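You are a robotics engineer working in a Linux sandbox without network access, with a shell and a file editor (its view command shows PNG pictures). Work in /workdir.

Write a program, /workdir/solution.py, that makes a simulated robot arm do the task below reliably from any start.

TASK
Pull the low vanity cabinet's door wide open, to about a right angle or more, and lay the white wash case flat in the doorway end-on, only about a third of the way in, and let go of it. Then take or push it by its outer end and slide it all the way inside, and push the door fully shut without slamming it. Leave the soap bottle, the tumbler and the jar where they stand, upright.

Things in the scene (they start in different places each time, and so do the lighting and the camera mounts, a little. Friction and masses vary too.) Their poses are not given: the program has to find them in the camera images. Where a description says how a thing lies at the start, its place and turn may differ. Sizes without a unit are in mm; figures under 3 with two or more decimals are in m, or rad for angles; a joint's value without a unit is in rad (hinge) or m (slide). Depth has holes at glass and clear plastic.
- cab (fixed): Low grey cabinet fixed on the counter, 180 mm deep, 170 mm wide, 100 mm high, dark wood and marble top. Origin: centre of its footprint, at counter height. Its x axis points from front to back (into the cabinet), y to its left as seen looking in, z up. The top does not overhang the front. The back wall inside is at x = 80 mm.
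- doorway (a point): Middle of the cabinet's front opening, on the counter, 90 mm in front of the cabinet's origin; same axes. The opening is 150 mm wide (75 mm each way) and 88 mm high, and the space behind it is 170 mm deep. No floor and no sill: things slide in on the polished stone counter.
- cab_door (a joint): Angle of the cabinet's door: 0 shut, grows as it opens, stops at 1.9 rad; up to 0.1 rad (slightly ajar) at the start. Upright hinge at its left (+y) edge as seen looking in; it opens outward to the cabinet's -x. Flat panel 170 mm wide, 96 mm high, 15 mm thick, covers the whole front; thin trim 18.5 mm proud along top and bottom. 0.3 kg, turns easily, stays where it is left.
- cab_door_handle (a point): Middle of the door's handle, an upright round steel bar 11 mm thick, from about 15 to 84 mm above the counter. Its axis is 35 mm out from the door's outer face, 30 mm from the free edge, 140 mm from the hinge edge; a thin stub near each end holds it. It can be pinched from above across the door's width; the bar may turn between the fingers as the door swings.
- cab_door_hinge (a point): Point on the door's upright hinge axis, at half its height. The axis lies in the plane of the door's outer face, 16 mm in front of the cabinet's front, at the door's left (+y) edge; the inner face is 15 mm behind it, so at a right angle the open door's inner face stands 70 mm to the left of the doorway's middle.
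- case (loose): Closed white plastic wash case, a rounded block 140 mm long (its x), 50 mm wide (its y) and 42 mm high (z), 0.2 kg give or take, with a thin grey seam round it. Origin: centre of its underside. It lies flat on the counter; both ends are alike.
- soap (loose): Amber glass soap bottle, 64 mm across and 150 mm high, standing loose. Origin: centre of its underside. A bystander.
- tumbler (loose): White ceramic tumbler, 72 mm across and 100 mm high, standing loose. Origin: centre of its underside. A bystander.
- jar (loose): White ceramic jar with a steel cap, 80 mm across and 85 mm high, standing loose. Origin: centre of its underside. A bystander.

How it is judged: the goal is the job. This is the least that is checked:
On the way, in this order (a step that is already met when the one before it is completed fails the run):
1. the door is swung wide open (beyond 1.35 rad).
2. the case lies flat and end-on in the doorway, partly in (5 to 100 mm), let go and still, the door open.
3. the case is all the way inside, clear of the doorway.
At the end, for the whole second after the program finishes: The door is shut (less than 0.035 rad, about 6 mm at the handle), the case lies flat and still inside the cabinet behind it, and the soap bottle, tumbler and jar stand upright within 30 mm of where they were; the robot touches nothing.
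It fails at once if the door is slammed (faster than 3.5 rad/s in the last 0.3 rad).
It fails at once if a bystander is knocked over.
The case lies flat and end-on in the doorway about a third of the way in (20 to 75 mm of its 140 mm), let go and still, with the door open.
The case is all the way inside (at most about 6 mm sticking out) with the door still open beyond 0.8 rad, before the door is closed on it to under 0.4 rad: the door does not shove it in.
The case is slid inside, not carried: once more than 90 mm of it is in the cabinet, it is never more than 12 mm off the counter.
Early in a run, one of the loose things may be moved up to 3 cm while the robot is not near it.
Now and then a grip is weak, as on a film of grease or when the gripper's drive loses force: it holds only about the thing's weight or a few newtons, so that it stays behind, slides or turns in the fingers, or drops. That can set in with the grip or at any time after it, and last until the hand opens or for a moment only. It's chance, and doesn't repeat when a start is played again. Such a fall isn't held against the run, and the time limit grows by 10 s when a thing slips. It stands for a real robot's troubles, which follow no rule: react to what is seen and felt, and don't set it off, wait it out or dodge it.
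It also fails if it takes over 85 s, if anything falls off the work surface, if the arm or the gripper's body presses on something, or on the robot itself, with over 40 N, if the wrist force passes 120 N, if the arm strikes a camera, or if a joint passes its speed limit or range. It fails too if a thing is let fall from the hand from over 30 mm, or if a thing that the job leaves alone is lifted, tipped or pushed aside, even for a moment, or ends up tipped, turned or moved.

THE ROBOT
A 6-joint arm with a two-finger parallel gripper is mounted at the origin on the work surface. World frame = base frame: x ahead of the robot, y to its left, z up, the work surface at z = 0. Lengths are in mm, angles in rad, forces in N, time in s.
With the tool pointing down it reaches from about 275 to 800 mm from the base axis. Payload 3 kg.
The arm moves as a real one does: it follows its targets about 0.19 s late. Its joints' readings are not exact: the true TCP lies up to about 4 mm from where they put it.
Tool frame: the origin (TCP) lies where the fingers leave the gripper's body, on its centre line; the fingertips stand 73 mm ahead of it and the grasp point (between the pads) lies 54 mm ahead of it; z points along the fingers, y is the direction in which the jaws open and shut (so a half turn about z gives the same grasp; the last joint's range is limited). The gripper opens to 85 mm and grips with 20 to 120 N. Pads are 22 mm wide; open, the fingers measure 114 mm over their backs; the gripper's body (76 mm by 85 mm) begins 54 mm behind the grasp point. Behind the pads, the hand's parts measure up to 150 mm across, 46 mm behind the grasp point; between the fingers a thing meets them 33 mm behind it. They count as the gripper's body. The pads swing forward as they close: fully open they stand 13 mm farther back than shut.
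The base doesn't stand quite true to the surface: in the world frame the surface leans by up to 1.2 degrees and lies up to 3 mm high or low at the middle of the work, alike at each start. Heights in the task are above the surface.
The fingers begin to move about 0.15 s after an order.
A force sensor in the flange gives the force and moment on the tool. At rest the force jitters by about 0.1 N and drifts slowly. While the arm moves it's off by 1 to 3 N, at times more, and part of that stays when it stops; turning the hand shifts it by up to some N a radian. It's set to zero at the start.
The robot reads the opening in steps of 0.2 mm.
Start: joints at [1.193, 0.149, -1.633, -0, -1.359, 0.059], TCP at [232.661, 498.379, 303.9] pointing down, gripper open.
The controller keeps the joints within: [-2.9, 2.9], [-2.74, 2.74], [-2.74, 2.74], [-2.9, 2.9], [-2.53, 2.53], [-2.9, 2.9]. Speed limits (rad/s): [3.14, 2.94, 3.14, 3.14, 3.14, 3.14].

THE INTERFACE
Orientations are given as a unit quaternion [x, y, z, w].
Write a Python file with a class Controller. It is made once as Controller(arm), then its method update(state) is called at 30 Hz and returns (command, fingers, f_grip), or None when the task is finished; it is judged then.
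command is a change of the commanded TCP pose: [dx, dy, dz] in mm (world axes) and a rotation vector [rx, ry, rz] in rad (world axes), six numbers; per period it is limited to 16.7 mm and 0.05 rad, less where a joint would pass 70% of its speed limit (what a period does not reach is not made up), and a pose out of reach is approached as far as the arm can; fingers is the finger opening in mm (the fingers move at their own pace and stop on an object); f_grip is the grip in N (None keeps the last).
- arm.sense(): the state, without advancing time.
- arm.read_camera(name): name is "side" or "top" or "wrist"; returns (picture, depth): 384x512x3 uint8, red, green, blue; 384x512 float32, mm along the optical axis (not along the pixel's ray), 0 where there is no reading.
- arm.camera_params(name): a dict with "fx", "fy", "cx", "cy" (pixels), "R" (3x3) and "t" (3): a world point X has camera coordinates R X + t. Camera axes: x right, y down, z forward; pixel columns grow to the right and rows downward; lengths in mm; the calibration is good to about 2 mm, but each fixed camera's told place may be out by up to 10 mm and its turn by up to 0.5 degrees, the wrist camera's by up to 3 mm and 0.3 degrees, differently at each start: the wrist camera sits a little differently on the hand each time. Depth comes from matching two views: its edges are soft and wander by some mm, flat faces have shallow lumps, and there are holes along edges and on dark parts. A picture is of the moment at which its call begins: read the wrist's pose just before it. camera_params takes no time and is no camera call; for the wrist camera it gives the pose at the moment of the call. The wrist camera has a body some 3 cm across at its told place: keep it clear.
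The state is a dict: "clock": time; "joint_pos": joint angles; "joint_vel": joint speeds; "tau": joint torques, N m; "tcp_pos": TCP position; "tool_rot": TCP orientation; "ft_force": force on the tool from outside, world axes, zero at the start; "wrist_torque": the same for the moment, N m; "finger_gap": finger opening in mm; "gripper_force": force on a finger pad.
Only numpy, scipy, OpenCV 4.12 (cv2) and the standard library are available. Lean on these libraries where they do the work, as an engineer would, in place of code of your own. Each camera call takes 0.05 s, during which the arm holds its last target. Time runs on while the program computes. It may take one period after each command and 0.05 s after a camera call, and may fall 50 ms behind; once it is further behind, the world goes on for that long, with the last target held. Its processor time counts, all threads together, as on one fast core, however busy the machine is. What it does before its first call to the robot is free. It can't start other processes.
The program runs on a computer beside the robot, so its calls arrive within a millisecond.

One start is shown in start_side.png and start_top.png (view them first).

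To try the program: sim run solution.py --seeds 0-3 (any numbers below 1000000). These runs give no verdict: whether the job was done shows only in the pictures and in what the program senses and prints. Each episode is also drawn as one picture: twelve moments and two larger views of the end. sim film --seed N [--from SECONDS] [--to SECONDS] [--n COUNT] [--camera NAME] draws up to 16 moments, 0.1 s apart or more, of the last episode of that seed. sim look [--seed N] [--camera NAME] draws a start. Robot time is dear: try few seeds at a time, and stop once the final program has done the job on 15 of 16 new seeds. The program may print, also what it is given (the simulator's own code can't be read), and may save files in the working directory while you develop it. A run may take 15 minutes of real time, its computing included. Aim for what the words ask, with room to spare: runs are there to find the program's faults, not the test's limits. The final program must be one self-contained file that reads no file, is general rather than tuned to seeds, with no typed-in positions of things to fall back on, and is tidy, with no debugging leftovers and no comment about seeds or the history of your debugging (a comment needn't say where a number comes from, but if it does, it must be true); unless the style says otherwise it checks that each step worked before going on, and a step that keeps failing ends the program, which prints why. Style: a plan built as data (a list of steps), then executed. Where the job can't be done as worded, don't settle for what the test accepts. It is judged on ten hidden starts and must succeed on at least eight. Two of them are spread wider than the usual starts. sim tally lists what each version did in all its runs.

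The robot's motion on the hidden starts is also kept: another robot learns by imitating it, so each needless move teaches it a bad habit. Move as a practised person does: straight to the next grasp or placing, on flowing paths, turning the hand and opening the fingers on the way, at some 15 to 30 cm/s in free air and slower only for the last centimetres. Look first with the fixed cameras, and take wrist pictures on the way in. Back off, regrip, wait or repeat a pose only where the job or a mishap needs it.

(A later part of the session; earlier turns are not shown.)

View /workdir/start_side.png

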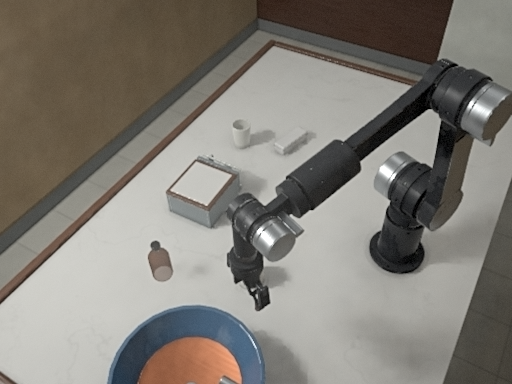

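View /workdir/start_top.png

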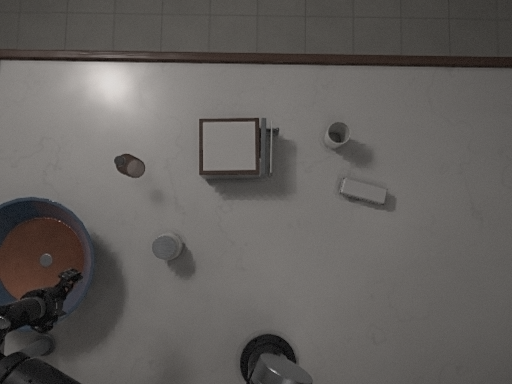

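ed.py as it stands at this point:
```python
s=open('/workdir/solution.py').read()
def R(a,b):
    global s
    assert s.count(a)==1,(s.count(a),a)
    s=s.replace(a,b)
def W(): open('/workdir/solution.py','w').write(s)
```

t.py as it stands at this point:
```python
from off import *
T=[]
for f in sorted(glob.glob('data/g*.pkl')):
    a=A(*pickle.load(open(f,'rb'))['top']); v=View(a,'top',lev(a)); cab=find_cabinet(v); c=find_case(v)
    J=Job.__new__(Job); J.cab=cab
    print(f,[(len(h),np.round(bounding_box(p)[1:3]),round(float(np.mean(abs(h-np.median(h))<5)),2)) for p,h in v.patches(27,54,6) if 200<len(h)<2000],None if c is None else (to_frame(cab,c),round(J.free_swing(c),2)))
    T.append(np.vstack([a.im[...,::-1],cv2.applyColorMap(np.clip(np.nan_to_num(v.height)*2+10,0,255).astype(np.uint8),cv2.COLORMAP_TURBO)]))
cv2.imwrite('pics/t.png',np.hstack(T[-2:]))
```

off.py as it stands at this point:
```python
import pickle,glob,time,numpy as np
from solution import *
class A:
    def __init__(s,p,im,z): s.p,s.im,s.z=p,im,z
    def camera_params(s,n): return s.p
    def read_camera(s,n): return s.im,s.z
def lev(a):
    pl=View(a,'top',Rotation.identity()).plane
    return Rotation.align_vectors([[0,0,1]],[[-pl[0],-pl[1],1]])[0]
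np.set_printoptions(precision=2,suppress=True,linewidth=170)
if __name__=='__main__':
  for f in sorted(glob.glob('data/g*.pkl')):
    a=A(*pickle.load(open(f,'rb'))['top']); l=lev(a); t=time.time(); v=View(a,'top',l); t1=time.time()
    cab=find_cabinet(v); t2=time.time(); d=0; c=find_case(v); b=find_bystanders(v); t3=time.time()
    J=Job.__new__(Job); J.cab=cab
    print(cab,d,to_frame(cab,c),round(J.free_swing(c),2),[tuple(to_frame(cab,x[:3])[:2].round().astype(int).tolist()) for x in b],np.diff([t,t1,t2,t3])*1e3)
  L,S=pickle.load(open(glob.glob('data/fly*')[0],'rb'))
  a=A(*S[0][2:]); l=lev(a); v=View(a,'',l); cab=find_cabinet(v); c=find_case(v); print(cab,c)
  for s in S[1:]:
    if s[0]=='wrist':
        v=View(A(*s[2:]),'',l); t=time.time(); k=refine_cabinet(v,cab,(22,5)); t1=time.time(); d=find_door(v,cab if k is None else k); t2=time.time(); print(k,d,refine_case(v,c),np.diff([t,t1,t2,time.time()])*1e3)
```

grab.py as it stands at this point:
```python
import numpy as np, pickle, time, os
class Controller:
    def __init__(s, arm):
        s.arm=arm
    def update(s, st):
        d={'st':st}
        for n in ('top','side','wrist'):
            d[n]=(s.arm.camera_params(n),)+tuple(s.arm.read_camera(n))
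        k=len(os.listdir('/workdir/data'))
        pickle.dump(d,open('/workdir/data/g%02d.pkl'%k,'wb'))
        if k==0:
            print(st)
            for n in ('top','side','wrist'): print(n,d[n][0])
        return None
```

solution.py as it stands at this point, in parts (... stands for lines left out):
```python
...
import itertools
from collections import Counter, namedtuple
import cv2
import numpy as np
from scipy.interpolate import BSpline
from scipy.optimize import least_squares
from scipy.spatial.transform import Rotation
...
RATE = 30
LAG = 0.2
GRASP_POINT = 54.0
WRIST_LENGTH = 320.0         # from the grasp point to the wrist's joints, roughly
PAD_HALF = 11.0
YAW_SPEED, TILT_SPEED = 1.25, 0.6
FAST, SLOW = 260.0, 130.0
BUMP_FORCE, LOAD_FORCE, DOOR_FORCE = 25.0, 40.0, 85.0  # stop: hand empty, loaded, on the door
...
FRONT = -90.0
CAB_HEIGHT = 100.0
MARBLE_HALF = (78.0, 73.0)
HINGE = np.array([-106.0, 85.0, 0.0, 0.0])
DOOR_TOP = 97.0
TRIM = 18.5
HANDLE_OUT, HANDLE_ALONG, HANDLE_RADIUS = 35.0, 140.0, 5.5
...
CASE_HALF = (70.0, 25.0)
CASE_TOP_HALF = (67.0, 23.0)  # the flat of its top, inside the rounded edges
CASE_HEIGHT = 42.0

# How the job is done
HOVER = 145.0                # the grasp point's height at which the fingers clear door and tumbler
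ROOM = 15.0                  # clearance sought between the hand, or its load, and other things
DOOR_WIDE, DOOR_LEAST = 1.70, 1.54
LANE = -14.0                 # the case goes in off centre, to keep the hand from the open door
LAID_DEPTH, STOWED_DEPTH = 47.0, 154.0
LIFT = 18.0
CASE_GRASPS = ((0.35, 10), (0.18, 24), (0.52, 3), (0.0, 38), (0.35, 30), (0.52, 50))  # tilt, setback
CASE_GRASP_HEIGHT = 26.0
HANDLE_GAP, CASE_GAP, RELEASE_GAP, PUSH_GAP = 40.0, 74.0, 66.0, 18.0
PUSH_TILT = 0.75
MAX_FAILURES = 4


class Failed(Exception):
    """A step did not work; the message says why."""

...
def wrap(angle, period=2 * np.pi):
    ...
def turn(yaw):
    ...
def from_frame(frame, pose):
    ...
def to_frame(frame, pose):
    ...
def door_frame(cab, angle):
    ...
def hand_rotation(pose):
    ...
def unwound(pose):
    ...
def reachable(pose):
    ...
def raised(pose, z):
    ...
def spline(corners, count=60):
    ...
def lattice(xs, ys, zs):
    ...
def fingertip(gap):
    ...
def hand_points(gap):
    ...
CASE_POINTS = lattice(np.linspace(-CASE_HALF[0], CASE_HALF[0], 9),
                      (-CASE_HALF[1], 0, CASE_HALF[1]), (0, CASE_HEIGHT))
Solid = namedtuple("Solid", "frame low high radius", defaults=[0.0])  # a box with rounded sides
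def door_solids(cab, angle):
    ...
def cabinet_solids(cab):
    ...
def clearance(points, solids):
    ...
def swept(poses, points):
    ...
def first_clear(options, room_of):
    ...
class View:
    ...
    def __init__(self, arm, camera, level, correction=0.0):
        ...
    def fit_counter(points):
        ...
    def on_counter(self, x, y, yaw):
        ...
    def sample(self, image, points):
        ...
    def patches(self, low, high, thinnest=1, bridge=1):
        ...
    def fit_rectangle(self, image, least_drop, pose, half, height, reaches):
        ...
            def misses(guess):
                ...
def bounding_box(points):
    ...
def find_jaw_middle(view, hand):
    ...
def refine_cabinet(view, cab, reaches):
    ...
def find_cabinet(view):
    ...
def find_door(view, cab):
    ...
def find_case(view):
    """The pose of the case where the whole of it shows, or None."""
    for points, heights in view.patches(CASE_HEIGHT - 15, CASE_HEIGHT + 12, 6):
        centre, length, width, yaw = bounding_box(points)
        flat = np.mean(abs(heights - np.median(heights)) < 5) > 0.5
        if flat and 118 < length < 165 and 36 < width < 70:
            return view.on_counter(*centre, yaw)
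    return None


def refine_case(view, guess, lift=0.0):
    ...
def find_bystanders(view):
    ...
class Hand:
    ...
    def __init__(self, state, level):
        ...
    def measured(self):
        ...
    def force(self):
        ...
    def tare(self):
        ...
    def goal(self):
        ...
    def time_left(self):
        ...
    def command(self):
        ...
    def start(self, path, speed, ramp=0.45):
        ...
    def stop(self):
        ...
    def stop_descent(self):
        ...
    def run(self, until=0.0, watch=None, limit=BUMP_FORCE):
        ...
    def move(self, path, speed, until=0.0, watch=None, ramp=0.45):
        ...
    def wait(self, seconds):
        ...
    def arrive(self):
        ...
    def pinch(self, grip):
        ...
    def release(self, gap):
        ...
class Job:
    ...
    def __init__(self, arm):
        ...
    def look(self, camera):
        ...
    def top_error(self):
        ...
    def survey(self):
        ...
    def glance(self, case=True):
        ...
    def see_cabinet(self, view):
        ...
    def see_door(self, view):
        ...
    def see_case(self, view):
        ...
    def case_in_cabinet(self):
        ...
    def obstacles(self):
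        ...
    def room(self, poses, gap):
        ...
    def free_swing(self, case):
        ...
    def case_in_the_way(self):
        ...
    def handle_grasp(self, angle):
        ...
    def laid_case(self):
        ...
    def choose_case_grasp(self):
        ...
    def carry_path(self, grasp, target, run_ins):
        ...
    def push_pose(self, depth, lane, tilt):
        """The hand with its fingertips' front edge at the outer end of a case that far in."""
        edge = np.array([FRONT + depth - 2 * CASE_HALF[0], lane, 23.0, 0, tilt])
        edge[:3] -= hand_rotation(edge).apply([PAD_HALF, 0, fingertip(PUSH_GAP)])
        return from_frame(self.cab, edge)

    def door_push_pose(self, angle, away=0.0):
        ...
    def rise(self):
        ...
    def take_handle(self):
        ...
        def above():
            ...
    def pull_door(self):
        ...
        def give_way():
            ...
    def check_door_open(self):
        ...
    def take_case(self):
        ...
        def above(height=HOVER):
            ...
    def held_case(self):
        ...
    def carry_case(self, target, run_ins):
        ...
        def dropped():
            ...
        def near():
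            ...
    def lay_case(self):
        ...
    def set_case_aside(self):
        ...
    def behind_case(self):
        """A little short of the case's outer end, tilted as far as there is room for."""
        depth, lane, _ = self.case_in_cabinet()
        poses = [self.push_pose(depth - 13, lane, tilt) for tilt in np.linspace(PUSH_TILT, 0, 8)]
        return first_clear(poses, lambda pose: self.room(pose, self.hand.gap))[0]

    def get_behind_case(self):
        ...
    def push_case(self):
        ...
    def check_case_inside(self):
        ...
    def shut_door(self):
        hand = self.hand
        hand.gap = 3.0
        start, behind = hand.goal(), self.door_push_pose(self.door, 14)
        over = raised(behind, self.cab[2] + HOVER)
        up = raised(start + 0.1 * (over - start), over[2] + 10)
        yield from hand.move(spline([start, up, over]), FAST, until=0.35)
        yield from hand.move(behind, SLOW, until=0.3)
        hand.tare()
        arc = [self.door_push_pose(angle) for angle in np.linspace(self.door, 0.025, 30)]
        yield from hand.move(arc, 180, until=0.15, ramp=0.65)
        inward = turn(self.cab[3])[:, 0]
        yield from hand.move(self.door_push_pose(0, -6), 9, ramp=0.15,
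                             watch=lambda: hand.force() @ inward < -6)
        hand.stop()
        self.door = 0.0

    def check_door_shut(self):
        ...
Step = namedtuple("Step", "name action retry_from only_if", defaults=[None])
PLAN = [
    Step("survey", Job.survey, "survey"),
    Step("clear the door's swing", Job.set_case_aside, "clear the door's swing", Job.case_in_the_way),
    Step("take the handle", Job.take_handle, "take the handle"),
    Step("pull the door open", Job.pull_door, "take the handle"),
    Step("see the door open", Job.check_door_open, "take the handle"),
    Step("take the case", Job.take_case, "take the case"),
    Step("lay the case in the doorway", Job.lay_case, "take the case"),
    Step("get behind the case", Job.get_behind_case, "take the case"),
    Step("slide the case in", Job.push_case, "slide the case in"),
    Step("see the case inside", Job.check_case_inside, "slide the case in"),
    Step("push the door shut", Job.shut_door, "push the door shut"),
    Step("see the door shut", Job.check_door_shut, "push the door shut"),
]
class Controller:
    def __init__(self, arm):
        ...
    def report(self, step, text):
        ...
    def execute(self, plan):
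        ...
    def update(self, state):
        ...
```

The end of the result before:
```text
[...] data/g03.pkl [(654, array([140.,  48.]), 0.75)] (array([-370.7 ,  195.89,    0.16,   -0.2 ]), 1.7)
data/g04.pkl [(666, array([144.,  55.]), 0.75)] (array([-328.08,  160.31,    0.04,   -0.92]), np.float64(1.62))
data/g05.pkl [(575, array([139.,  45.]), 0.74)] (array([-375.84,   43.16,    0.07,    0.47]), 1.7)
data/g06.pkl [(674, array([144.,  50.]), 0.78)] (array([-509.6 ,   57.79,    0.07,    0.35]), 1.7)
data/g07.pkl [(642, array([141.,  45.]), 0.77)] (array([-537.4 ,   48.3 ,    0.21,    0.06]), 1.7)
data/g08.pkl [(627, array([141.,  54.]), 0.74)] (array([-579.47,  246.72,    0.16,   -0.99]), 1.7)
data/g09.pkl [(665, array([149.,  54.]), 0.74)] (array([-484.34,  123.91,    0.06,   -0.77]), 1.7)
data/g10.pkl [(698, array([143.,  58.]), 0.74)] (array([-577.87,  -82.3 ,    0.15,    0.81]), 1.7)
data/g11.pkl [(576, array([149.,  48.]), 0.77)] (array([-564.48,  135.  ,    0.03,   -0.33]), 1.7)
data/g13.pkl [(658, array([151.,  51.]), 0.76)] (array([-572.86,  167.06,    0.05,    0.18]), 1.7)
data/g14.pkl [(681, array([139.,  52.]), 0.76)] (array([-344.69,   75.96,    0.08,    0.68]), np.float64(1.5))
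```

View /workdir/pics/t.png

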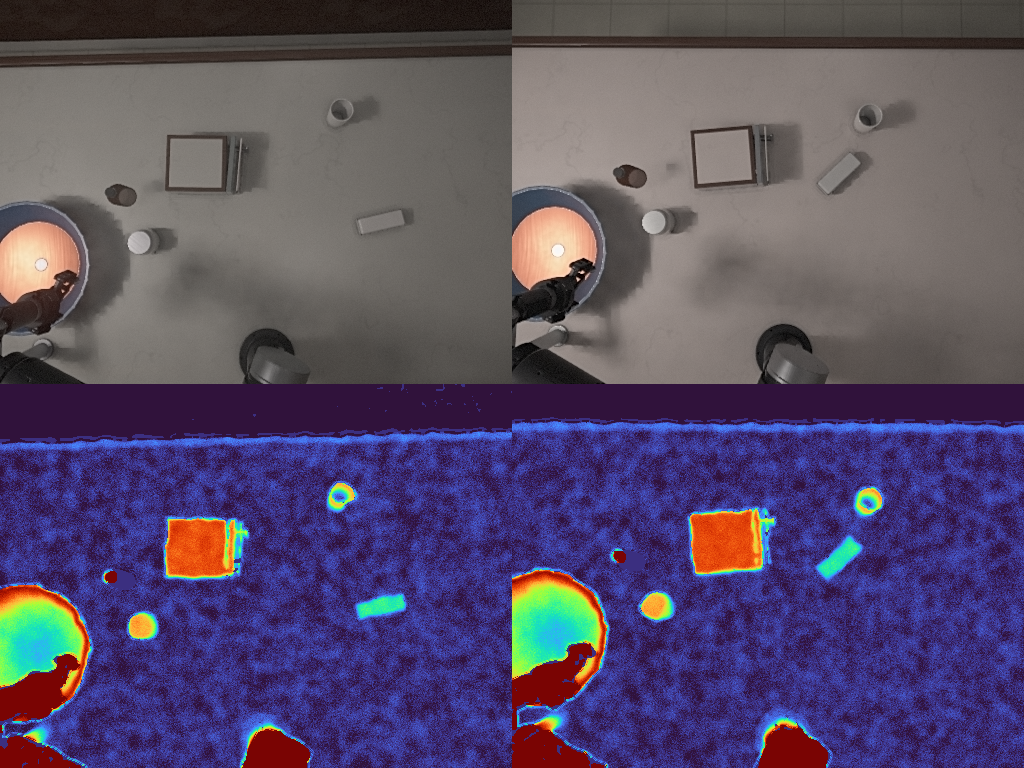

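```bash
cd /workdir; python3 - <<'E'
from ed import *
R("CASE_HEIGHT + 12, 6)","CASE_HEIGHT + 12, 7)")
R("if flat and 118 < length < 165 and 36 < width < 70:","if flat and 115 < length < 165 and 34 < width < 70:")
R("47.0, 154.0","48.0, 157.0")
R("PUSH_TILT = 0.75","PUSH_TILT = 0.78")
R("lane, 23.0, 0, tilt]","lane, 24.0, 0, tilt]")
R('''        poses = [self.push_pose(depth - 13''','''        poses = [self.push_pose(depth - 13''')
R('''        over = raised(behind, self.cab[2] + HOVER)''','''        over = raised(behind, self.cab[2] + HOVER)''')
W()
E
sed -i 's/27,54,6/27,54,7/' t.py; python3 t.py | cut -c1-120; cat > t2.py <<'E'
from off import *
for f in sorted(glob.glob('old/r_*')):
    L,S,cab,lv=pickle.load(open(f,'rb'))
    print([(find_case(v) is not None, find_cabinet(v) is not None,len(find_bystanders(v))) for v in [View(A(*x[2:]),'',lv) for x in S if x[0]=='top'][:3]])
E
python3 t2.py; sed -n '395,760p' solution.py
```

```text
data/g00.pkl [(598, array([135.,  54.]), 0.8)] (array([-568.57,   52.67,    0.02,   -0.59]), 1.7)
data/g01.pkl [(704, array([141.,  55.]), 0.79)] (array([-412.  ,  216.73,    0.02,   -0.74]), 1.7)
data/g02.pkl [(651, array([142.,  47.]), 0.82)] (array([-398.6 ,   83.33,    0.03,    0.37]), 1.7)
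data/g03.pkl [(642, array([137.,  49.]), 0.79)] (array([-367.25,  192.6 ,    0.16,   -0.2 ]), 1.7)
data/g04.pkl [(654, array([139.,  54.]), 0.77)] (array([-323.84,  157.  ,    0.04,   -0.92]), np.float64(1.5))
data/g05.pkl [(563, array([134.,  45.]), 0.78)] (array([-370.65,   41.15,    0.07,    0.47]), 1.7)
data/g06.pkl [(674, array([142.,  51.]), 0.8)] (array([-504.87,   55.57,    0.07,    0.36]), 1.7)
data/g07.pkl [(630, array([136.,  47.]), 0.8)] (array([-534.87,   45.1 ,    0.21,    0.06]), 1.7)
data/g08.pkl [(621, array([137.,  53.]), 0.76)] (array([-575.56,  242.65,    0.16,   -0.98]), 1.7)
data/g09.pkl [(653, array([145.,  54.]), 0.76)] (array([-481.54,  120.67,    0.06,   -0.78]), 1.7)
data/g10.pkl [(686, array([141.,  54.]), 0.78)] (array([-572.71,  -84.45,    0.15,    0.81]), 1.7)
data/g11.pkl [(576, array([141.,  49.]), 0.78)] (array([-557.93,  131.69,    0.03,   -0.33]), 1.7)
data/g13.pkl [(646, array([144.,  50.]), 0.8)] (array([-567.99,  164.04,    0.05,    0.2 ]), 1.7)
data/g14.pkl [(681, array([140.,  51.]), 0.79)] (array([-341.51,   72.4 ,    0.08,    0.68]), np.float64(1.48))
[(True, True, 3), (True, True, 3), (True, False, 3)]
[(True, True, 3), (True, True, 3), (True, False, 4)]
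[(True, True, 3), (True, True, 3), (True, False, 3)]
[(True, True, 3), (True, True, 3), (True, False, 3)]
[(True, True, 3), (True, True, 3), (True, True, 3)]
[(True, True, 3), (True, True, 3), (True, False, 3)]
[(True, True, 4), (True, True, 3), (True, False, 3)]
[(True, True, 3), (True, True, 3), (True, False, 3)]
[(True, True, 3), (True, True, 3), (True, False, 3)]
[(True, True, 3), (True, True, 3), (True, False, 3)]
    for points, heights in view.patches(56, np.inf, bridge=5):
        top = np.percentile(heights, 90)
        centre, length, _, _ = bounding_box(points[heights > 0.8 * top])
        if top < 175 and 15 < length < 100:
            found.append([*centre, 150 if top > 120 else 100, len(points)])
    return np.reshape(found, (-1, 4))


# ------------------------------------------------------------------------------------ motion

class Hand:
    """Moves the hand. Moves that overlap in time add up, so that one flows into the next."""

    def __init__(self, state, level):
        self.level = level
        self.state = state
        self.pose = self.measured()
        self.sent = self.pose.copy()
        self.queue = np.zeros((0, 5))
        self.gap, self.grip = 85.0, 30.0
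        self.bias = np.zeros(3)

    def measured(self):
        axes = (self.level * Rotation.from_quat(self.state["tool_rot"])).as_matrix()
        point = self.level.apply(self.state["tcp_pos"]) + GRASP_POINT * axes[:, 2]
        return np.r_[point, np.arctan2(axes[0, 1], -axes[1, 1]), np.arctan2(axes[2, 0], -axes[2, 2])]

    def force(self):
        return self.level.apply(self.state["ft_force"]) - self.bias

    def tare(self):
        self.bias = self.bias + self.force()

    def goal(self):
        return self.pose + self.queue.sum(0)

    def time_left(self):
        return len(self.queue) / RATE

    def command(self):
        """Advance by one period and return the change of the TCP's pose, in world axes."""
        if len(self.queue):
            self.pose, self.queue = self.pose + self.queue[0], self.queue[1:]
        old, new = (self.level.inv() * hand_rotation(pose) for pose in (self.sent, self.pose))
        shift = (self.level.inv().apply(self.pose[:3] - self.sent[:3])
                 - new.apply([0, 0, GRASP_POINT]) + old.apply([0, 0, GRASP_POINT]))
        self.sent = self.pose.copy()
        return np.r_[shift, (new * old.inv()).as_rotvec()]

    def start(self, path, speed, ramp=0.45):
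        """Set off from the present goal along a path, easing in and out."""
        path = np.vstack([self.goal(), path])
        path[:, 3] = unwound(path)
        steps = np.diff(path, axis=0)
        paces = np.c_[np.linalg.norm(steps[:, :3], axis=1) / speed,
                      np.hypot(steps[:, 3] / YAW_SPEED, steps[:, 4] / TILT_SPEED)]
        times = np.r_[0, np.cumsum(np.linalg.norm(paces, 4, axis=1) + 1e-9)]
        rate = np.convolve(np.ones(int(times[-1] * RATE) + 1),
                           np.hanning(int(ramp * RATE) + 2)[1:-1] ** 0.5)
        progress = np.r_[0, np.cumsum(rate)] / rate.sum() * times[-1]
        steps = np.diff([np.interp(progress, times, column) for column in path.T]).T
        queue = np.zeros((max(len(steps), len(self.queue)), 5))
        queue[:len(steps)] += steps
        queue[:len(self.queue)] += self.queue
        self.queue = queue

    def stop(self):
        """Drop the moves under way and come back to where the hand really is."""
        self.queue = self.queue[:0]
        self.start(self.measured(), 400, 0.1)

    def stop_descent(self):
        self.queue[:, 2] = 0
        self.start(raised(self.goal(), self.measured()[2]), 400, 0.1)

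    def run(self, until=0.0, watch=None, limit=BUMP_FORCE):
        """Go on until only so many seconds of motion are left, or until watch() is true."""
        while self.time_left() > until:
            yield
            if watch is not None and watch():
                return True
            if np.linalg.norm(self.force()) > limit:
                self.stop()
                raise Failed("the hand bumped into something")
        return False

    def move(self, path, speed, until=0.0, watch=None, ramp=0.45):
        self.start(path, speed, ramp)
        return (yield from self.run(until, watch))

    def wait(self, seconds):
        for _ in range(round(seconds * RATE)):
            yield

    def arrive(self):
        """Finish the moves under way, and make up for any motion that the arm's limits cut."""
        yield from self.run()
        for _ in range(RATE // 2):
            error = self.measured() - self.pose
            if np.linalg.norm(error[:3]) < 2.5 and np.linalg.norm(wrap(error[3:])) < 0.025:
                return
            yield
        goal, self.pose = self.pose, self.measured()
        self.sent = self.pose.copy()
        yield from self.move(goal, SLOW)

    def pinch(self, grip):
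        """Close the fingers until they stop; returns the gap."""
        self.gap, self.grip = 0.0, grip
        gaps = []
        while len(gaps) < 9 or (gaps[-3] - gaps[-1] > 0.5 and len(gaps) < 1.5 * RATE):
            yield
            gaps.append(self.state["finger_gap"])
        return gaps[-1]

    def release(self, gap):
        self.gap = gap
        for _ in range(RATE):
            if self.state["finger_gap"] > gap - 7:
                return
            yield


# ----------------------------------------------------------------------------------- the job

class Job:
    """What is known of the scene, and the actions that the plan's steps are made of."""

    def __init__(self, arm):
        self.arm = arm
        plane = View(arm, "top", Rotation.identity()).plane
        self.level = Rotation.align_vectors([[0, 0, 1]], [[-plane[0], -plane[1], 1]])[0]
        self.hand = Hand(arm.sense(), self.level)
        self.cab = self.cab_from_above = self.case = self.bystanders = self.grasp = None
        self.door = self.jaw_middle = 0.0

    # Looking

    def look(self, camera):
        self.hand.state = self.arm.sense()
        correction = hand_rotation(self.hand.measured()).apply([0, -self.jaw_middle, 0])
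        return View(self.arm, camera, self.level, correction if camera == "wrist" else 0.0)

    def top_error(self):
        """What to add to a pose from the top camera to agree with the wrist camera."""
        return (self.cab - self.cab_from_above) * [1, 1, 1, 0]

    def survey(self):
        view = self.look("top")
        self.cab = self.cab_from_above = find_cabinet(view)
        yield
        if self.cab is None:
            raise Failed("the cabinet was not found")
        self.case = find_case(view)
        if self.case is None:
            raise Failed("the case was not found")
        self.bystanders = find_bystanders(view)
        self.jaw_middle += find_jaw_middle(self.look("wrist"), self.hand.measured())

    def glance(self, case=True):
        """Catch up with loose things that were moved, as far as the arm does not hide them."""
        view = self.look("top")
        for seen in find_bystanders(view):
            for known in self.bystanders:
                if np.linalg.norm(seen[:2] - known[:2]) < 45 and seen[3] > 0.8 * known[3]:
                    known[:2] = seen[:2]
        seen = find_case(view) if case else None
        if seen is not None:
            self.case = seen + self.top_error()

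    def see_cabinet(self, view):
        cab = refine_cabinet(view, self.cab, (22, 5)) if self.door < 0.3 else None
        if cab is not None:
            self.case[:3] += (cab - self.cab)[:3]
            self.cab = cab

    def see_door(self, view):
        angle = find_door(view, self.cab)
        if angle is None:
            raise Failed("the wrist camera does not see the door")
        self.door = angle

    def see_case(self, view):
        case = refine_case(view, self.case)
        if case is not None:
            self.case = case
        return case is not None

    def case_in_cabinet(self):
        """How far the case is in, its sideways place and its skew."""
        x, y, _, yaw = to_frame(self.cab, self.case)
        skew = wrap(yaw, np.pi)
        return x + CASE_HALF[0] * np.cos(skew) - FRONT, y, skew

    # Planning

    def obstacles(self):
        solids = cabinet_solids(self.cab) + door_solids(self.cab, self.door)
        for x, y, height, _ in self.bystanders:
            frame = np.r_[[x, y] + self.top_error()[:2], self.cab[2], 0]
            solids.append(Solid(frame, (0, 0, -50), (0, 0, height), 39))
        return solids

    def room(self, poses, gap):
        return clearance(swept(poses, hand_points(gap)), self.obstacles()).min()

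    def free_swing(self, case):
        """How far, up to DOOR_WIDE, the door can open and stay clear of the case."""
        points = from_frame(case, CASE_POINTS)
        for angle in np.arange(0.3, DOOR_WIDE + 0.02, 0.02):
            if clearance(points, door_solids(self.cab, angle)) < 8:
                return angle - 0.02
        return DOOR_WIDE

    def case_in_the_way(self):
        return self.free_swing(self.case) < DOOR_LEAST

    def handle_grasp(self, angle):
        """The pads take the bar a little outward of its axis, to pass the door's trim."""
        return from_frame(door_frame(self.cab, angle), [-HANDLE_OUT - 2, -HANDLE_ALONG, 78, 0, 0])

    def laid_case(self):
        return from_frame(self.cab, [FRONT + LAID_DEPTH - CASE_HALF[0], LANE, 0, 0])

    def choose_case_grasp(self):
        """A grasp, in the case's frame, with room both where the case lies and in the doorway."""
        self.case[3] = self.cab[3] + wrap(self.case[3] - self.cab[3], np.pi)
        options = [(case, np.array([-setback, 0, CASE_GRASP_HEIGHT, 0, tilt]))
                   for case in (self.case, self.case + [0, 0, 0, np.pi])
                   for tilt, setback in CASE_GRASPS]
        options = [option for option in options if reachable(from_frame(*option))]
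        if not options:
            raise Failed("the case is out of reach")
        (self.case, grasp), _ = first_clear(options, lambda option: 3 + min(
            self.room(from_frame(*option), CASE_GAP),
            self.room(from_frame(self.laid_case(), option[1]), RELEASE_GAP)))
        return grasp

    def carry_path(self, grasp, target, run_ins):
        """The shortest, lowest roomy path that brings the held case end-on to `target`."""
        start = to_frame(target, self.case)
        start[3] = unwound(self.case) - unwound(target)
        sidesteps = [np.zeros(4)] + [[far * np.cos(a), far * np.sin(a), 0, 0]
                                     for far in (60, 120) for a in np.arange(8) * np.pi / 4]
        options = []
        for lift, run_in, sidestep in itertools.product((LIFT, 65, 125), run_ins, sidesteps):
            corners = [start + [0, 0, LIFT, 0], start + [0, 0, lift, 0]]
            if np.any(sidestep):
                corners.append(corners[1] * [1, 1, 1, 0.7] + sidestep)
            if lift > LIFT:
                corners += [[-run_in, 0, lift, 0]] * 2
            corners += [[-run_in, 0, LIFT, 0], [-min(25, run_in), 0, LIFT, 0], [0, 0, LIFT, 0]]
            length = np.linalg.norm(np.diff(np.array(corners)[:, :3], axis=0), axis=1).sum()
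            options.append((length + 2 * lift, corners))
        options.sort(key=lambda option: option[0])

        load = hand_rotation(grasp).inv().apply(CASE_POINTS - grasp[:3])
        points = np.vstack([hand_points(2 * CASE_HALF[1]), load])
        solids = self.obstacles()
        best_margin, best = -np.inf, None
        for count, (_, corners) in enumerate(options, 1):
            path = np.array([from_frame(case, grasp) for case in from_frame(target, spline(corners, 36))])
            rooms = clearance(swept(path, points), solids)
            needed = [rooms[end] - 3 + 0.15 * np.linalg.norm(path[:, :2] - path[end, :2], axis=1)
                      for end in (0, -1)]
            margin = np.min(rooms - np.minimum(np.minimum(*needed), ROOM + 3))
            if margin > best_margin:
                best_margin, best = margin, path
            if margin >= 0:
                break
            if count % 7 == 0:
                yield
        if best_margin < -12:
            raise Failed("there is no clear way for the case")
        return best

    def push_pose(self, depth, lane, tilt):
        """The hand with its fingertips' front edge at the outer end of a case that far in."""
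        edge = np.array([FRONT + depth - 2 * CASE_HALF[0], lane, 24.0, 0, tilt])
        edge[:3] -= hand_rotation(edge).apply([PAD_HALF, 0, fingertip(PUSH_GAP)])
        return from_frame(self.cab, edge)

    def door_push_pose(self, angle, away=0.0):
        """The shut fingers, upright and square to the cabinet, against the handle from outside."""
        out = HANDLE_OUT + HANDLE_RADIUS + PAD_HALF + away
        return from_frame(door_frame(self.cab, angle), [-out, -HANDLE_ALONG, 82, angle, 0])

    # Moving

    def rise(self):
        """Go up until the fingers are clear of everything low; the next move may overlap."""
        hand = self.hand
        pose = hand.goal()
        if pose[2] < self.cab[2] + HOVER - 10:
            if FRONT - 60 < to_frame(self.cab, pose)[0] < 0 and pose[4] > 0.1:
                pose[:3] -= turn(self.cab[3])[:, 0] * 20
            yield from hand.move(raised(pose, self.cab[2] + HOVER + 10), FAST * 0.8, until=0.3)

    def take_handle(self):
        hand = self.hand
        yield from self.rise()
        hand.gap = HANDLE_GAP

        def above():
            return raised(self.handle_grasp(self.door), self.cab[2] + HOVER + 25)

        start, end = hand.goal(), above()
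        start[3], end[3] = unwound(start), unwound(end)
        corner = np.r_[start[:2] + 0.75 * (end - start)[:2], max(start[2], end[2]), end[3:]]
        yield from hand.move(spline([start, corner, end]), FAST, until=0.5)
        self.see_cabinet(self.look("wrist"))
        yield from hand.move(above(), SLOW, until=0.35)
        hand.start(raised(above(), self.cab[2] + HOVER - 10), SLOW * 0.7)
        yield from hand.wait(0.3)
        view = self.look("wrist")
        self.see_cabinet(view)
        if self.cab is self.cab_from_above:
            raise Failed("the wrist camera does not see the cabinet")
        self.see_door(view)
        grasp = self.handle_grasp(self.door)
        hand.start(raised(grasp, hand.goal()[2]), SLOW, 0.3)
        hand.tare()
        yield from hand.move(grasp, SLOW * 0.8)
        self.glance()
        yield from hand.arrive()
        hand.tare()
        gap = yield from hand.pinch(20)
        if not 7 < gap < 16:
            yield from hand.release(HANDLE_GAP)
            raise Failed(f"the fingers closed to {gap:.0f} mm, not on the handle")

    def pull_door(self):
        hand = self.hand
        target = max(self.free_swing(self.case), DOOR_LEAST)
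        hinge = door_frame(self.cab, 0)

        def give_way():
            """Yield to forces that do not turn the door; true if the handle is lost."""
            radial = np.r_[hand.pose[:2] - hinge[:2], 0]
            for axis, gain in ((radial / np.linalg.norm(radial), 0.007), (np.eye(3)[2], 0.004)):
                force = hand.force() @ axis
                hand.pose[:3] += axis * gain * (force - np.clip(force, -3, 3))
            return hand.state["finger_gap"] < 5

        arc = [self.handle_grasp(angle) for angle in np.linspace(self.door, target, 40)]
        try:
            hand.start(arc, 170, 0.55)
            if (yield from hand.run(watch=give_way, limit=DOOR_FORCE)):
                hand.stop()
                raise Failed("the handle slipped from the fingers")
            yield from hand.wait(0.05)
        except Failed:
            yield from hand.release(HANDLE_GAP - 10)
            raise
        finally:
            self.door = wrap(self.cab[3] - hand.goal()[3])
        self.glance()
        yield from hand.release(HANDLE_GAP - 10)

    def check_door_open(self):
        yield from self.rise()
        self.see_door(self.look("wrist"))
        if self.door < DOOR_LEAST - 0.08:
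            raise Failed(f"the door is open only {self.door:.2f} rad")
        return f"the door is open {self.door:.2f} rad"
```

```bash
cd /workdir; python3 - <<'E'
from ed import *
R('''            if np.linalg.norm(self.force()) > limit:
                self.stop()
                raise Failed''','''            force = self.force()
            if np.linalg.norm(force) > limit:
                self.stop()
                self.start(self.goal() + np.r_[4 * force / np.linalg.norm(force), 0, 0], SLOW, 0.1)
                yield from self.wait(0.5)
                raise Failed''')
R('''        """Go on until only so many seconds of motion are left, or until watch() is true."""''',
'''        """Go on until only so many seconds of motion are left, or until watch() is true.

        At a force over the limit the hand stops and gives way, and the step fails.
        """''')
R('''        hand = self.hand
        pose = hand.goal()
        if pose[2] <''','''        hand = self.hand
        hand.tare()
        pose = hand.goal()
        if pose[2] <''')
R('''def first_clear(options, room_of):
    """The first option that has enough room, or else the roomiest; and its room, up to ROOM."""
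    rooms = [min(room_of(option), ROOM) for option in options]
    return options[int(np.argmax(rooms))], max(rooms)
''','''def first_clear(options, room_of, enough=ROOM):
    """The first option that has enough room, or else the roomiest."""
    return max(options, key=lambda option: min(room_of(option), enough))
''')
R('''        (self.case, grasp), _ = first_clear(options, lambda option: 3 + min(
            self.room(from_frame(*option), CASE_GAP),
            self.room(from_frame(self.laid_case(), option[1]), RELEASE_GAP)))
''','''
        def room_at_both(option):
            return min(self.room(from_frame(*option), CASE_GAP),
                       self.room(from_frame(self.laid_case(), option[1]), RELEASE_GAP))

        self.case, grasp = first_clear(options, room_at_both, enough=11)
''')
R("self.room(pose, self.hand.gap))[0]","self.room(pose, self.hand.gap))")
R('''            path = np.array([from_frame(case, grasp) for case in from_frame(target, spline(corners, 36))])
''','''            cases = from_frame(target, spline(corners, 36))
            path = np.array([from_frame(case, grasp) for case in cases])
''')
R("def first_clear","def first_clear")
R('''        return np.r_[point, np.arctan2(axes[0, 1], -axes[1, 1]), np.arctan2(axes[2, 0], -axes[2, 2])]''',
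'''        yaw, tilt = np.arctan2(axes[0, 1], -axes[1, 1]), np.arctan2(axes[2, 0], -axes[2, 2])
        return np.r_[point, yaw, tilt]''')
R('''    # Moving
''','''    # Acting
''')
W()
E
sim run solution.py --seeds 200-207 | grep -v drawn
```

```text
seed 200: ran (26.95 s)
  peaks (forces smoothed over 0.04 s; joint_speed as a share of its limit): {'wrist_N': 38.2, 'joint_speed': 0.4}
  printed:
    7.8 s, see the door open: the door is open 1.70 rad
    17.0 s, get behind the case: the case lies 45 mm in, -14 mm aside, -0.00 rad askew
    19.5 s, see the case inside: the case's outer end is 10 mm inside
    25.6 s, see the door shut: the door is at -0.005 rad
    Done: the case is inside and the door is shut.
seed 201: ran (27.85 s)
  peaks (forces smoothed over 0.04 s; joint_speed as a share of its limit): {'wrist_N': 40.39, 'joint_speed': 0.51}
  printed:
    7.3 s, see the door open: the door is open 1.70 rad
    17.8 s, get behind the case: the case lies 45 mm in, -15 mm aside, -0.01 rad askew
    20.4 s, see the case inside: the case's outer end is 10 mm inside
    26.5 s, see the door shut: the door is at 0.001 rad
    Done: the case is inside and the door is shut.
seed 202: ran (26.45 s)
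  peaks (forces smoothed over 0.04 s; joint_speed as a share of its limit): {'wrist_N': 51.24, 'joint_speed': 0.47}
  printed:
    7.7 s, see the door open: the door is open 1.71 rad
    16.2 s, get behind the case: the case lies 45 mm in, -14 mm aside, -0.01 rad askew
    18.8 s, see the case inside: the case's outer end is 8 mm inside
    25.1 s, see the door shut: the door is at 0.002 rad
    Done: the case is inside and the door is shut.
seed 203: ran (26.12 s)
  peaks (forces smoothed over 0.04 s; joint_speed as a share of its limit): {'wrist_N': 40.6, 'joint_speed': 0.55}
  printed:
    7.5 s, see the door open: the door is open 1.70 rad
    16.0 s, get behind the case: the case lies 46 mm in, -14 mm aside, -0.00 rad askew
    18.6 s, see the case inside: the case's outer end is 11 mm inside
    24.8 s, see the door shut: the door is at -0.006 rad
    Done: the case is inside and the door is shut.
seed 204: ran (27.22 s)
  peaks (forces smoothed over 0.04 s; joint_speed as a share of its limit): {'wrist_N': 42.54, 'joint_speed': 0.61}
  printed:
    7.7 s, see the door open: the door is open 1.69 rad
    17.2 s, get behind the case: the case lies 44 mm in, -14 mm aside, 0.00 rad askew
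    19.7 s, see the case inside: the case's outer end is 9 mm inside
    25.9 s, see the door shut: the door is at 0.001 rad
    Done: the case is inside and the door is shut.
seed 205: ran (26.08 s)
  peaks (forces smoothed over 0.04 s; joint_speed as a share of its limit): {'wrist_N': 44.98, 'joint_speed': 0.57}
  printed:
    7.4 s, see the door open: the door is open 1.69 rad
    16.4 s, get behind the case: the case lies 43 mm in, -14 mm aside, -0.00 rad askew
    18.9 s, see the case inside: the case's outer end is 9 mm inside
    24.7 s, see the door shut: the door is at 0.002 rad
    Done: the case is inside and the door is shut.
seed 206: ran (27.15 s)
  peaks (forces smoothed over 0.04 s; joint_speed as a share of its limit): {'wrist_N': 40.2, 'joint_speed': 0.52}
  printed:
    7.5 s, see the door open: the door is open 1.70 rad
    17.2 s, get behind the case: the case lies 45 mm in, -14 mm aside, -0.00 rad askew
    19.8 s, see the case inside: the case's outer end is 11 mm inside
    25.8 s, see the door shut: the door is at -0.007 rad
    Done: the case is inside and the door is shut.
seed 207: ran (32.45 s)
  peaks (forces smoothed over 0.04 s; joint_speed as a share of its limit): {'wrist_N': 48.74, 'joint_speed': 0.47}
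  printed:
    14.8 s, see the door open: the door is open 1.70 rad
    22.7 s, get behind the case: the case lies 44 mm in, -15 mm aside, -0.00 rad askew
    25.2 s, see the case inside: the case's outer end is 10 mm inside
    31.1 s, see the door shut: the door is at 0.003 rad
    Done: the case is inside and the door is shut.
8 run
```

```bash
cd /workdir; sim run solution.py --seeds 208-215 | grep -v drawn; sim tally | tail -4; sim film --seed 207 --from 0 --to 15 --n 16 --camera top; ls -t pics | head -3
```

```text
seed 208: ran (25.78 s)
  peaks (forces smoothed over 0.04 s; joint_speed as a share of its limit): {'wrist_N': 43.34, 'joint_speed': 0.54}
  printed:
    7.3 s, see the door open: the door is open 1.70 rad
    15.9 s, get behind the case: the case lies 44 mm in, -14 mm aside, -0.01 rad askew
    18.5 s, see the case inside: the case's outer end is 8 mm inside
    24.4 s, see the door shut: the door is at 0.000 rad
    Done: the case is inside and the door is shut.
seed 209: ran (25.95 s)
  peaks (forces smoothed over 0.04 s; joint_speed as a share of its limit): {'wrist_N': 37.71, 'joint_speed': 0.55}
  printed:
    7.7 s, see the door open: the door is open 1.69 rad
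    15.9 s, get behind the case: the case lies 43 mm in, -14 mm aside, 0.00 rad askew
    18.4 s, see the case inside: the case's outer end is 8 mm inside
    24.6 s, see the door shut: the door is at 0.003 rad
    Done: the case is inside and the door is shut.
seed 210: ran (36.02 s)
  peaks (forces smoothed over 0.04 s; joint_speed as a share of its limit): {'wrist_N': 33.87, 'joint_speed': 0.67}
  printed:
    15.9 s, see the door open: the door is open 1.69 rad
    25.9 s, get behind the case: the case lies 44 mm in, -14 mm aside, -0.01 rad askew
    28.5 s, see the case inside: the case's outer end is 8 mm inside
    34.7 s, see the door shut: the door is at 0.009 rad
    Done: the case is inside and the door is shut.
seed 211: ran (25.62 s)
  peaks (forces smoothed over 0.04 s; joint_speed as a share of its limit): {'wrist_N': 43.38, 'joint_speed': 0.49}
  printed:
    7.6 s, see the door open: the door is open 1.71 rad
    15.7 s, get behind the case: the case lies 44 mm in, -15 mm aside, 0.00 rad askew
    18.2 s, see the case inside: the case's outer end is 10 mm inside
    24.3 s, see the door shut: the door is at -0.002 rad
    Done: the case is inside and the door is shut.
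seed 212: ran (26.72 s)
  peaks (forces smoothed over 0.04 s; joint_speed as a share of its limit): {'wrist_N': 50.44, 'joint_speed': 0.54}
  printed:
    7.5 s, see the door open: the door is open 1.71 rad
    16.4 s, get behind the case: the case lies 44 mm in, -14 mm aside, -0.00 rad askew
    18.9 s, see the case inside: the case's outer end is 6 mm inside
    25.4 s, see the door shut: the door is at -0.011 rad
    Done: the case is inside and the door is shut.
seed 213: ran (25.98 s)
  peaks (forces smoothed over 0.04 s; joint_speed as a share of its limit): {'wrist_N': 45.41, 'joint_speed': 0.54}
  printed:
    7.7 s, see the door open: the door is open 1.71 rad
    15.9 s, get behind the case: the case lies 44 mm in, -15 mm aside, -0.00 rad askew
    18.4 s, see the case inside: the case's outer end is 8 mm inside
    24.6 s, see the door shut: the door is at 0.003 rad
    Done: the case is inside and the door is shut.
seed 214: ran (32.72 s)
  peaks (forces smoothed over 0.04 s; joint_speed as a share of its limit): {'wrist_N': 49.34, 'joint_speed': 0.55}
  printed:
    14.6 s, see the door open: the door is open 1.72 rad
    22.9 s, get behind the case: the case lies 44 mm in, -15 mm aside, -0.01 rad askew
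    25.4 s, see the case inside: the case's outer end is 9 mm inside
    31.4 s, see the door shut: the door is at 0.003 rad
    Done: the case is inside and the door is shut.
seed 215: ran (28.58 s)
  peaks (forces smoothed over 0.04 s; joint_speed as a share of its limit): {'wrist_N': 48.14, 'joint_speed': 0.55}
  printed:
    7.5 s, see the door open: the door is open 1.71 rad
    18.7 s, get behind the case: the case lies 45 mm in, -14 mm aside, -0.01 rad askew
    21.2 s, see the case inside: the case's outer end is 10 mm inside
    27.2 s, see the door shut: the door is at -0.000 rad
    Done: the case is inside and the door is shut.
8 run
version 4, dev.py: 8 runs, on seeds 4-11; peak wrist force 48 N, highest fall 0 mm, largest shift of a thing to be left alone 0 mm
version 5, mis.py: 4 runs, on seeds 5,12-13; peak wrist force 122 N, highest fall 15 mm, largest shift of a thing to be left alone 0 mm
version 6, solution.py: 4 runs, on seeds 100-103; peak wrist force 54 N, highest fall 0 mm, largest shift of a thing to be left alone 0 mm
version 7, solution.py as it stands: 16 runs, on seeds 200-215; peak wrist force 51 N, highest fall 1 mm, largest shift of a thing to be left alone 0 mm
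picture: /workdir/pics/part_1_207.png
part_1_207.png
film_49_215.png
film_49_214.png
```

View /workdir/pics/part_1_207.png

```bash
cd /workdir; for k in 207 210 214; do sim run grab.py --seeds $k >/dev/null; done; cat > t.py <<'E'
from off import *
for f in ['data/g04.pkl','data/g14.pkl']+sorted(glob.glob('data/g*.pkl'))[-3:]:
    a=A(*pickle.load(open(f,'rb'))['top']); v=View(a,'top',lev(a)); cab=find_cabinet(v); c=find_case(v)
    P=from_frame(c,lattice(np.linspace(-70,70,29),np.linspace(-25,25,11),[20]))
    def real(t):
        d=door_frame(cab,t); return clearance(P,[Solid(d,(0,-170,-50),(15,0,97)),door_solids(cab,t)[1]])
    print(f,to_frame(cab,c),[(t,round(float(real(t)))) for t in(1.2,1.3,1.4,1.5,1.57,1.64,1.7)],'least r',np.linalg.norm((P-door_frame(cab,0)[:3])[:,:2],axis=1).min().round())
E
python3 t.py
```

View /workdir/pics/film_49_215.png

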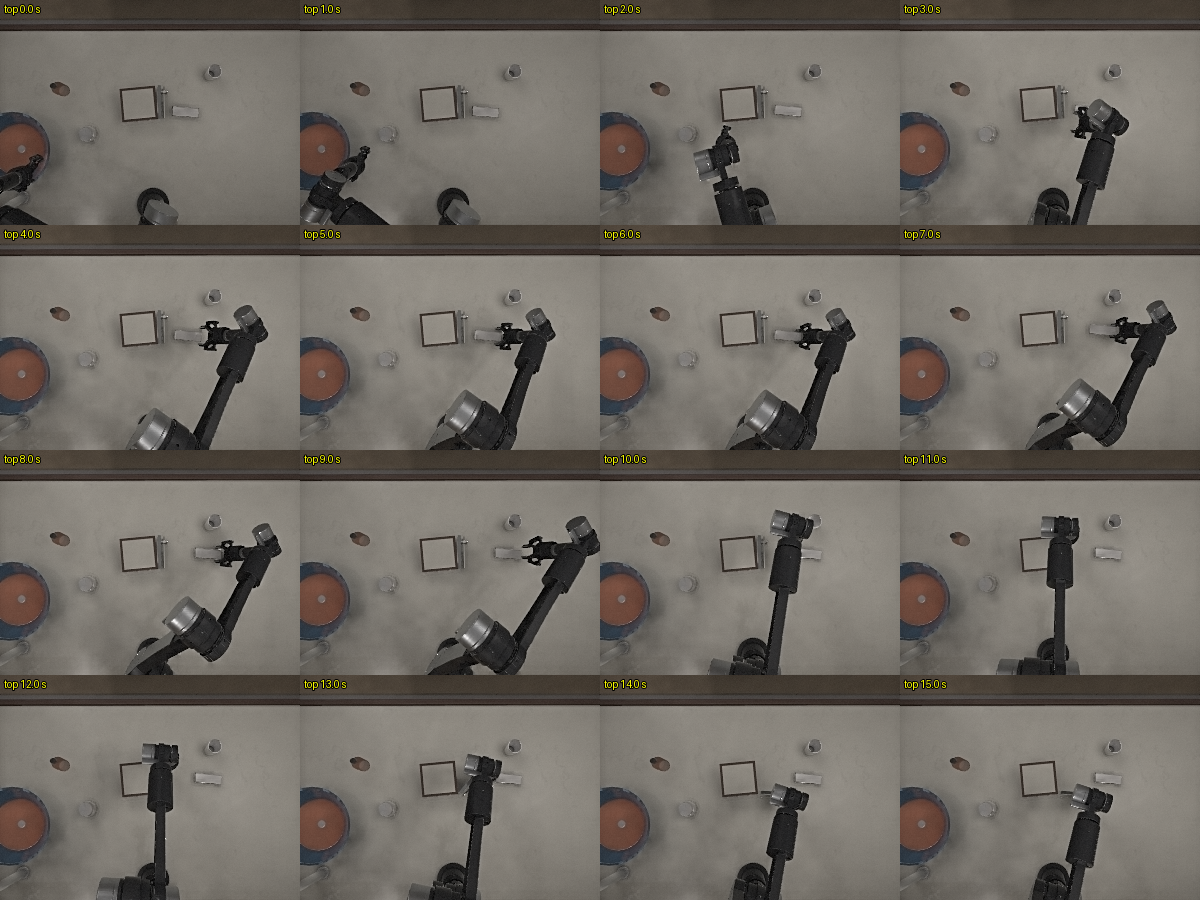

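```text
data/g04.pkl [-323.84  157.      0.04   -0.92] [(1.2, 41), (1.3, 29), (1.4, 18), (1.5, 9), (1.57, 10), (1.64, 7), (1.7, 1)] least r 159.0
data/g14.pkl [-341.51   72.4     0.08    0.68] [(1.2, 32), (1.3, 21), (1.4, 16), (1.5, 16), (1.57, 7), (1.64, 0), (1.7, 0)] least r 166.0
data/g15.pkl [-241.57   60.29    0.06   -0.17] [(1.2, 0), (1.3, 0), (1.4, 0), (1.5, 0), (1.57, 0), (1.64, 0), (1.7, 1)] least r 63.0
data/g16.pkl [-359.79   70.92    0.18    0.56] [(1.2, 38), (1.3, 32), (1.4, 33), (1.5, 18), (1.57, 11), (1.64, 11), (1.7, 12)] least r 181.0
data/g17.pkl [-322.26  131.46    0.12   -0.62] [(1.2, 21), (1.3, 12), (1.4, 4), (1.5, 0), (1.57, 0), (1.64, 0), (1.7, 0)] least r 147.0
```

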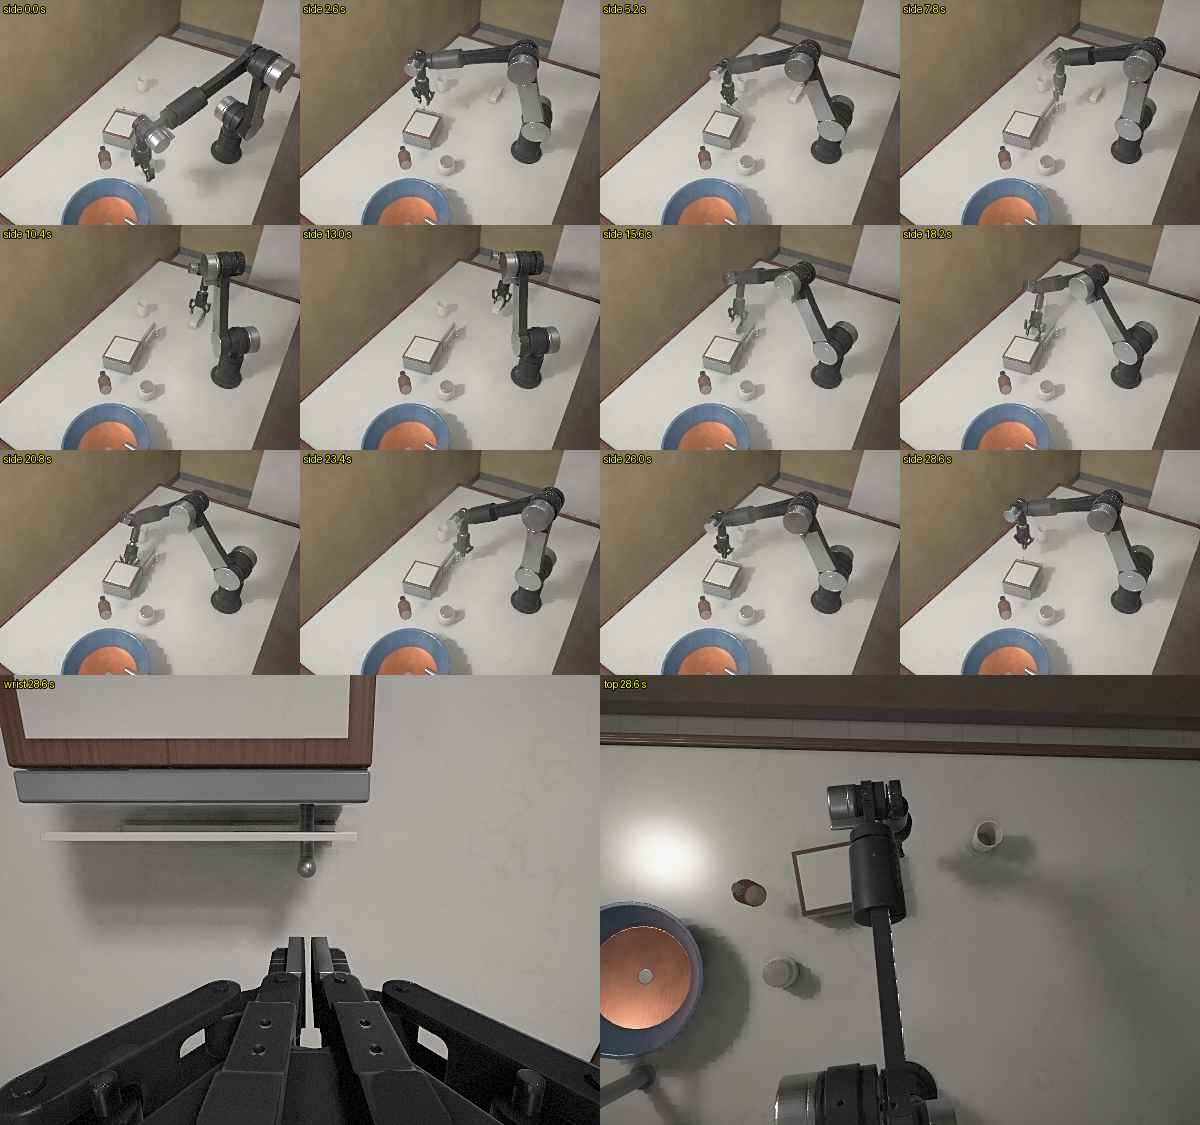

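```bash
cd /workdir; cat > t.py <<'E'
from off import *
for f in ['data/g15.pkl','data/g17.pkl','data/g03.pkl','data/g05.pkl']:
  a=A(*pickle.load(open(f,'rb'))['top']); v=View(a,'top',lev(a)); cab=find_cabinet(v); c=find_case(v); H=v.height.copy(); P=v.points.copy()
  loc=to_frame(c,P.reshape(-1,3)).reshape(P.shape); H0=np.where((abs(loc[...,0])<90)&(abs(loc[...,1])<45),0,H).astype(np.float32)
  o=[]
  for x,y,yaw in[(-235,-40,0),(-225,-50,0),(-215,40,0),(-205,40,0),(-195,0,1.57),(-180,0,1.57),(-210,0,.7)]:
    t=from_frame(cab,[x,y,0,yaw]); l=to_frame(t,P.reshape(-1,3)).reshape(P.shape)
    k=cv2.GaussianBlur(((abs(l[...,0])<70)&(abs(l[...,1])<25)).astype(np.float32),(0,0),1.2)*42
    v.height=np.where(H0>20,H0,k+H0).astype(np.float32); r=find_case(v)
    gap=clearance(from_frame(t,lattice(np.linspace(-70,70,29),np.linspace(-25,25,11),[20])),door_solids(cab,0.03))
    o.append((round(float(gap)),None if r is None else round(float(np.linalg.norm((r-t)[:2])))))
  print(o)
E
python3 t.py; grep -n -i "seed\|debug\|open(" solution.py; sim tally | tail -1; sed -n 1,62p solution.py
```

```text
[(14, 0), (4, 3), (18, 1), (8, 1), (19, 1), (4, 2), (14, 1)]
[(14, 0), (4, 1), (18, 0), (8, 1), (19, 1), (4, 0), (14, 1)]
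[(14, 1), (4, 1), (18, 2), (8, 1), (19, 1), (4, 1), (14, 0)]
[(14, 1), (4, 1), (18, 1), (8, 1), (19, 1), (4, 2), (14, 0)]
765:    def check_door_open(self):
version 7, solution.py as it stands: 16 runs, on seeds 200-215; peak wrist force 51 N, highest fall 1 mm, largest shift of a thing to be left alone 0 mm
"""Open the vanity cabinet, lay the wash case in its doorway, slide it in and shut the door.

The job is the list PLAN at the end of the file. Each step is a generator that yields once per
control period and raises Failed if it finds that it, or the step before it, did not work.

Lengths are in mm and angles in rad, in a frame levelled to the counter. The pose of a thing is
(x, y, z, yaw), z being the counter under it. The pose of the hand is (x, y, z, yaw, tilt) of its
grasp point: yaw is the side that the wrist camera is on, tilt swings the fingers to that side.
"""
import itertools
from collections import Counter, namedtuple

import cv2
import numpy as np
from scipy.interpolate import BSpline
from scipy.optimize import least_squares
from scipy.spatial.transform import Rotation

cv2.setNumThreads(1)

# The robot
RATE = 30
LAG = 0.2
GRASP_POINT = 54.0
WRIST_LENGTH = 320.0         # from the grasp point to the wrist's joints, roughly
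PAD_HALF = 11.0
YAW_SPEED, TILT_SPEED = 1.25, 0.6
FAST, SLOW = 260.0, 130.0
BUMP_FORCE, LOAD_FORCE, DOOR_FORCE = 25.0, 40.0, 85.0  # stop: hand empty, loaded, on the door

# The cabinet and its door, in the cabinet's frame
FRONT = -90.0
CAB_HEIGHT = 100.0
MARBLE_HALF = (78.0, 73.0)
HINGE = np.array([-106.0, 85.0, 0.0, 0.0])
DOOR_TOP = 97.0
TRIM = 18.5
HANDLE_OUT, HANDLE_ALONG, HANDLE_RADIUS = 35.0, 140.0, 5.5

# The case
CASE_HALF = (70.0, 25.0)
CASE_TOP_HALF = (67.0, 23.0)  # the flat of its top, inside the rounded edges
CASE_HEIGHT = 42.0

# How the job is done
HOVER = 145.0                # the grasp point's height at which the fingers clear door and tumbler
ROOM = 15.0                  # clearance sought between the hand, or its load, and other things
DOOR_WIDE, DOOR_LEAST = 1.70, 1.54
LANE = -14.0                 # the case goes in off centre, to keep the hand from the open door
LAID_DEPTH, STOWED_DEPTH = 48.0, 157.0
LIFT = 18.0
CASE_GRASPS = ((0.35, 10), (0.18, 24), (0.52, 3), (0.0, 38), (0.35, 30), (0.52, 50))  # tilt, setback
CASE_GRASP_HEIGHT = 26.0
HANDLE_GAP, CASE_GAP, RELEASE_GAP, PUSH_GAP = 40.0, 74.0, 66.0, 18.0
PUSH_TILT = 0.78
MAX_FAILURES = 4


class Failed(Exception):
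    """A step did not work; the message says why."""
```

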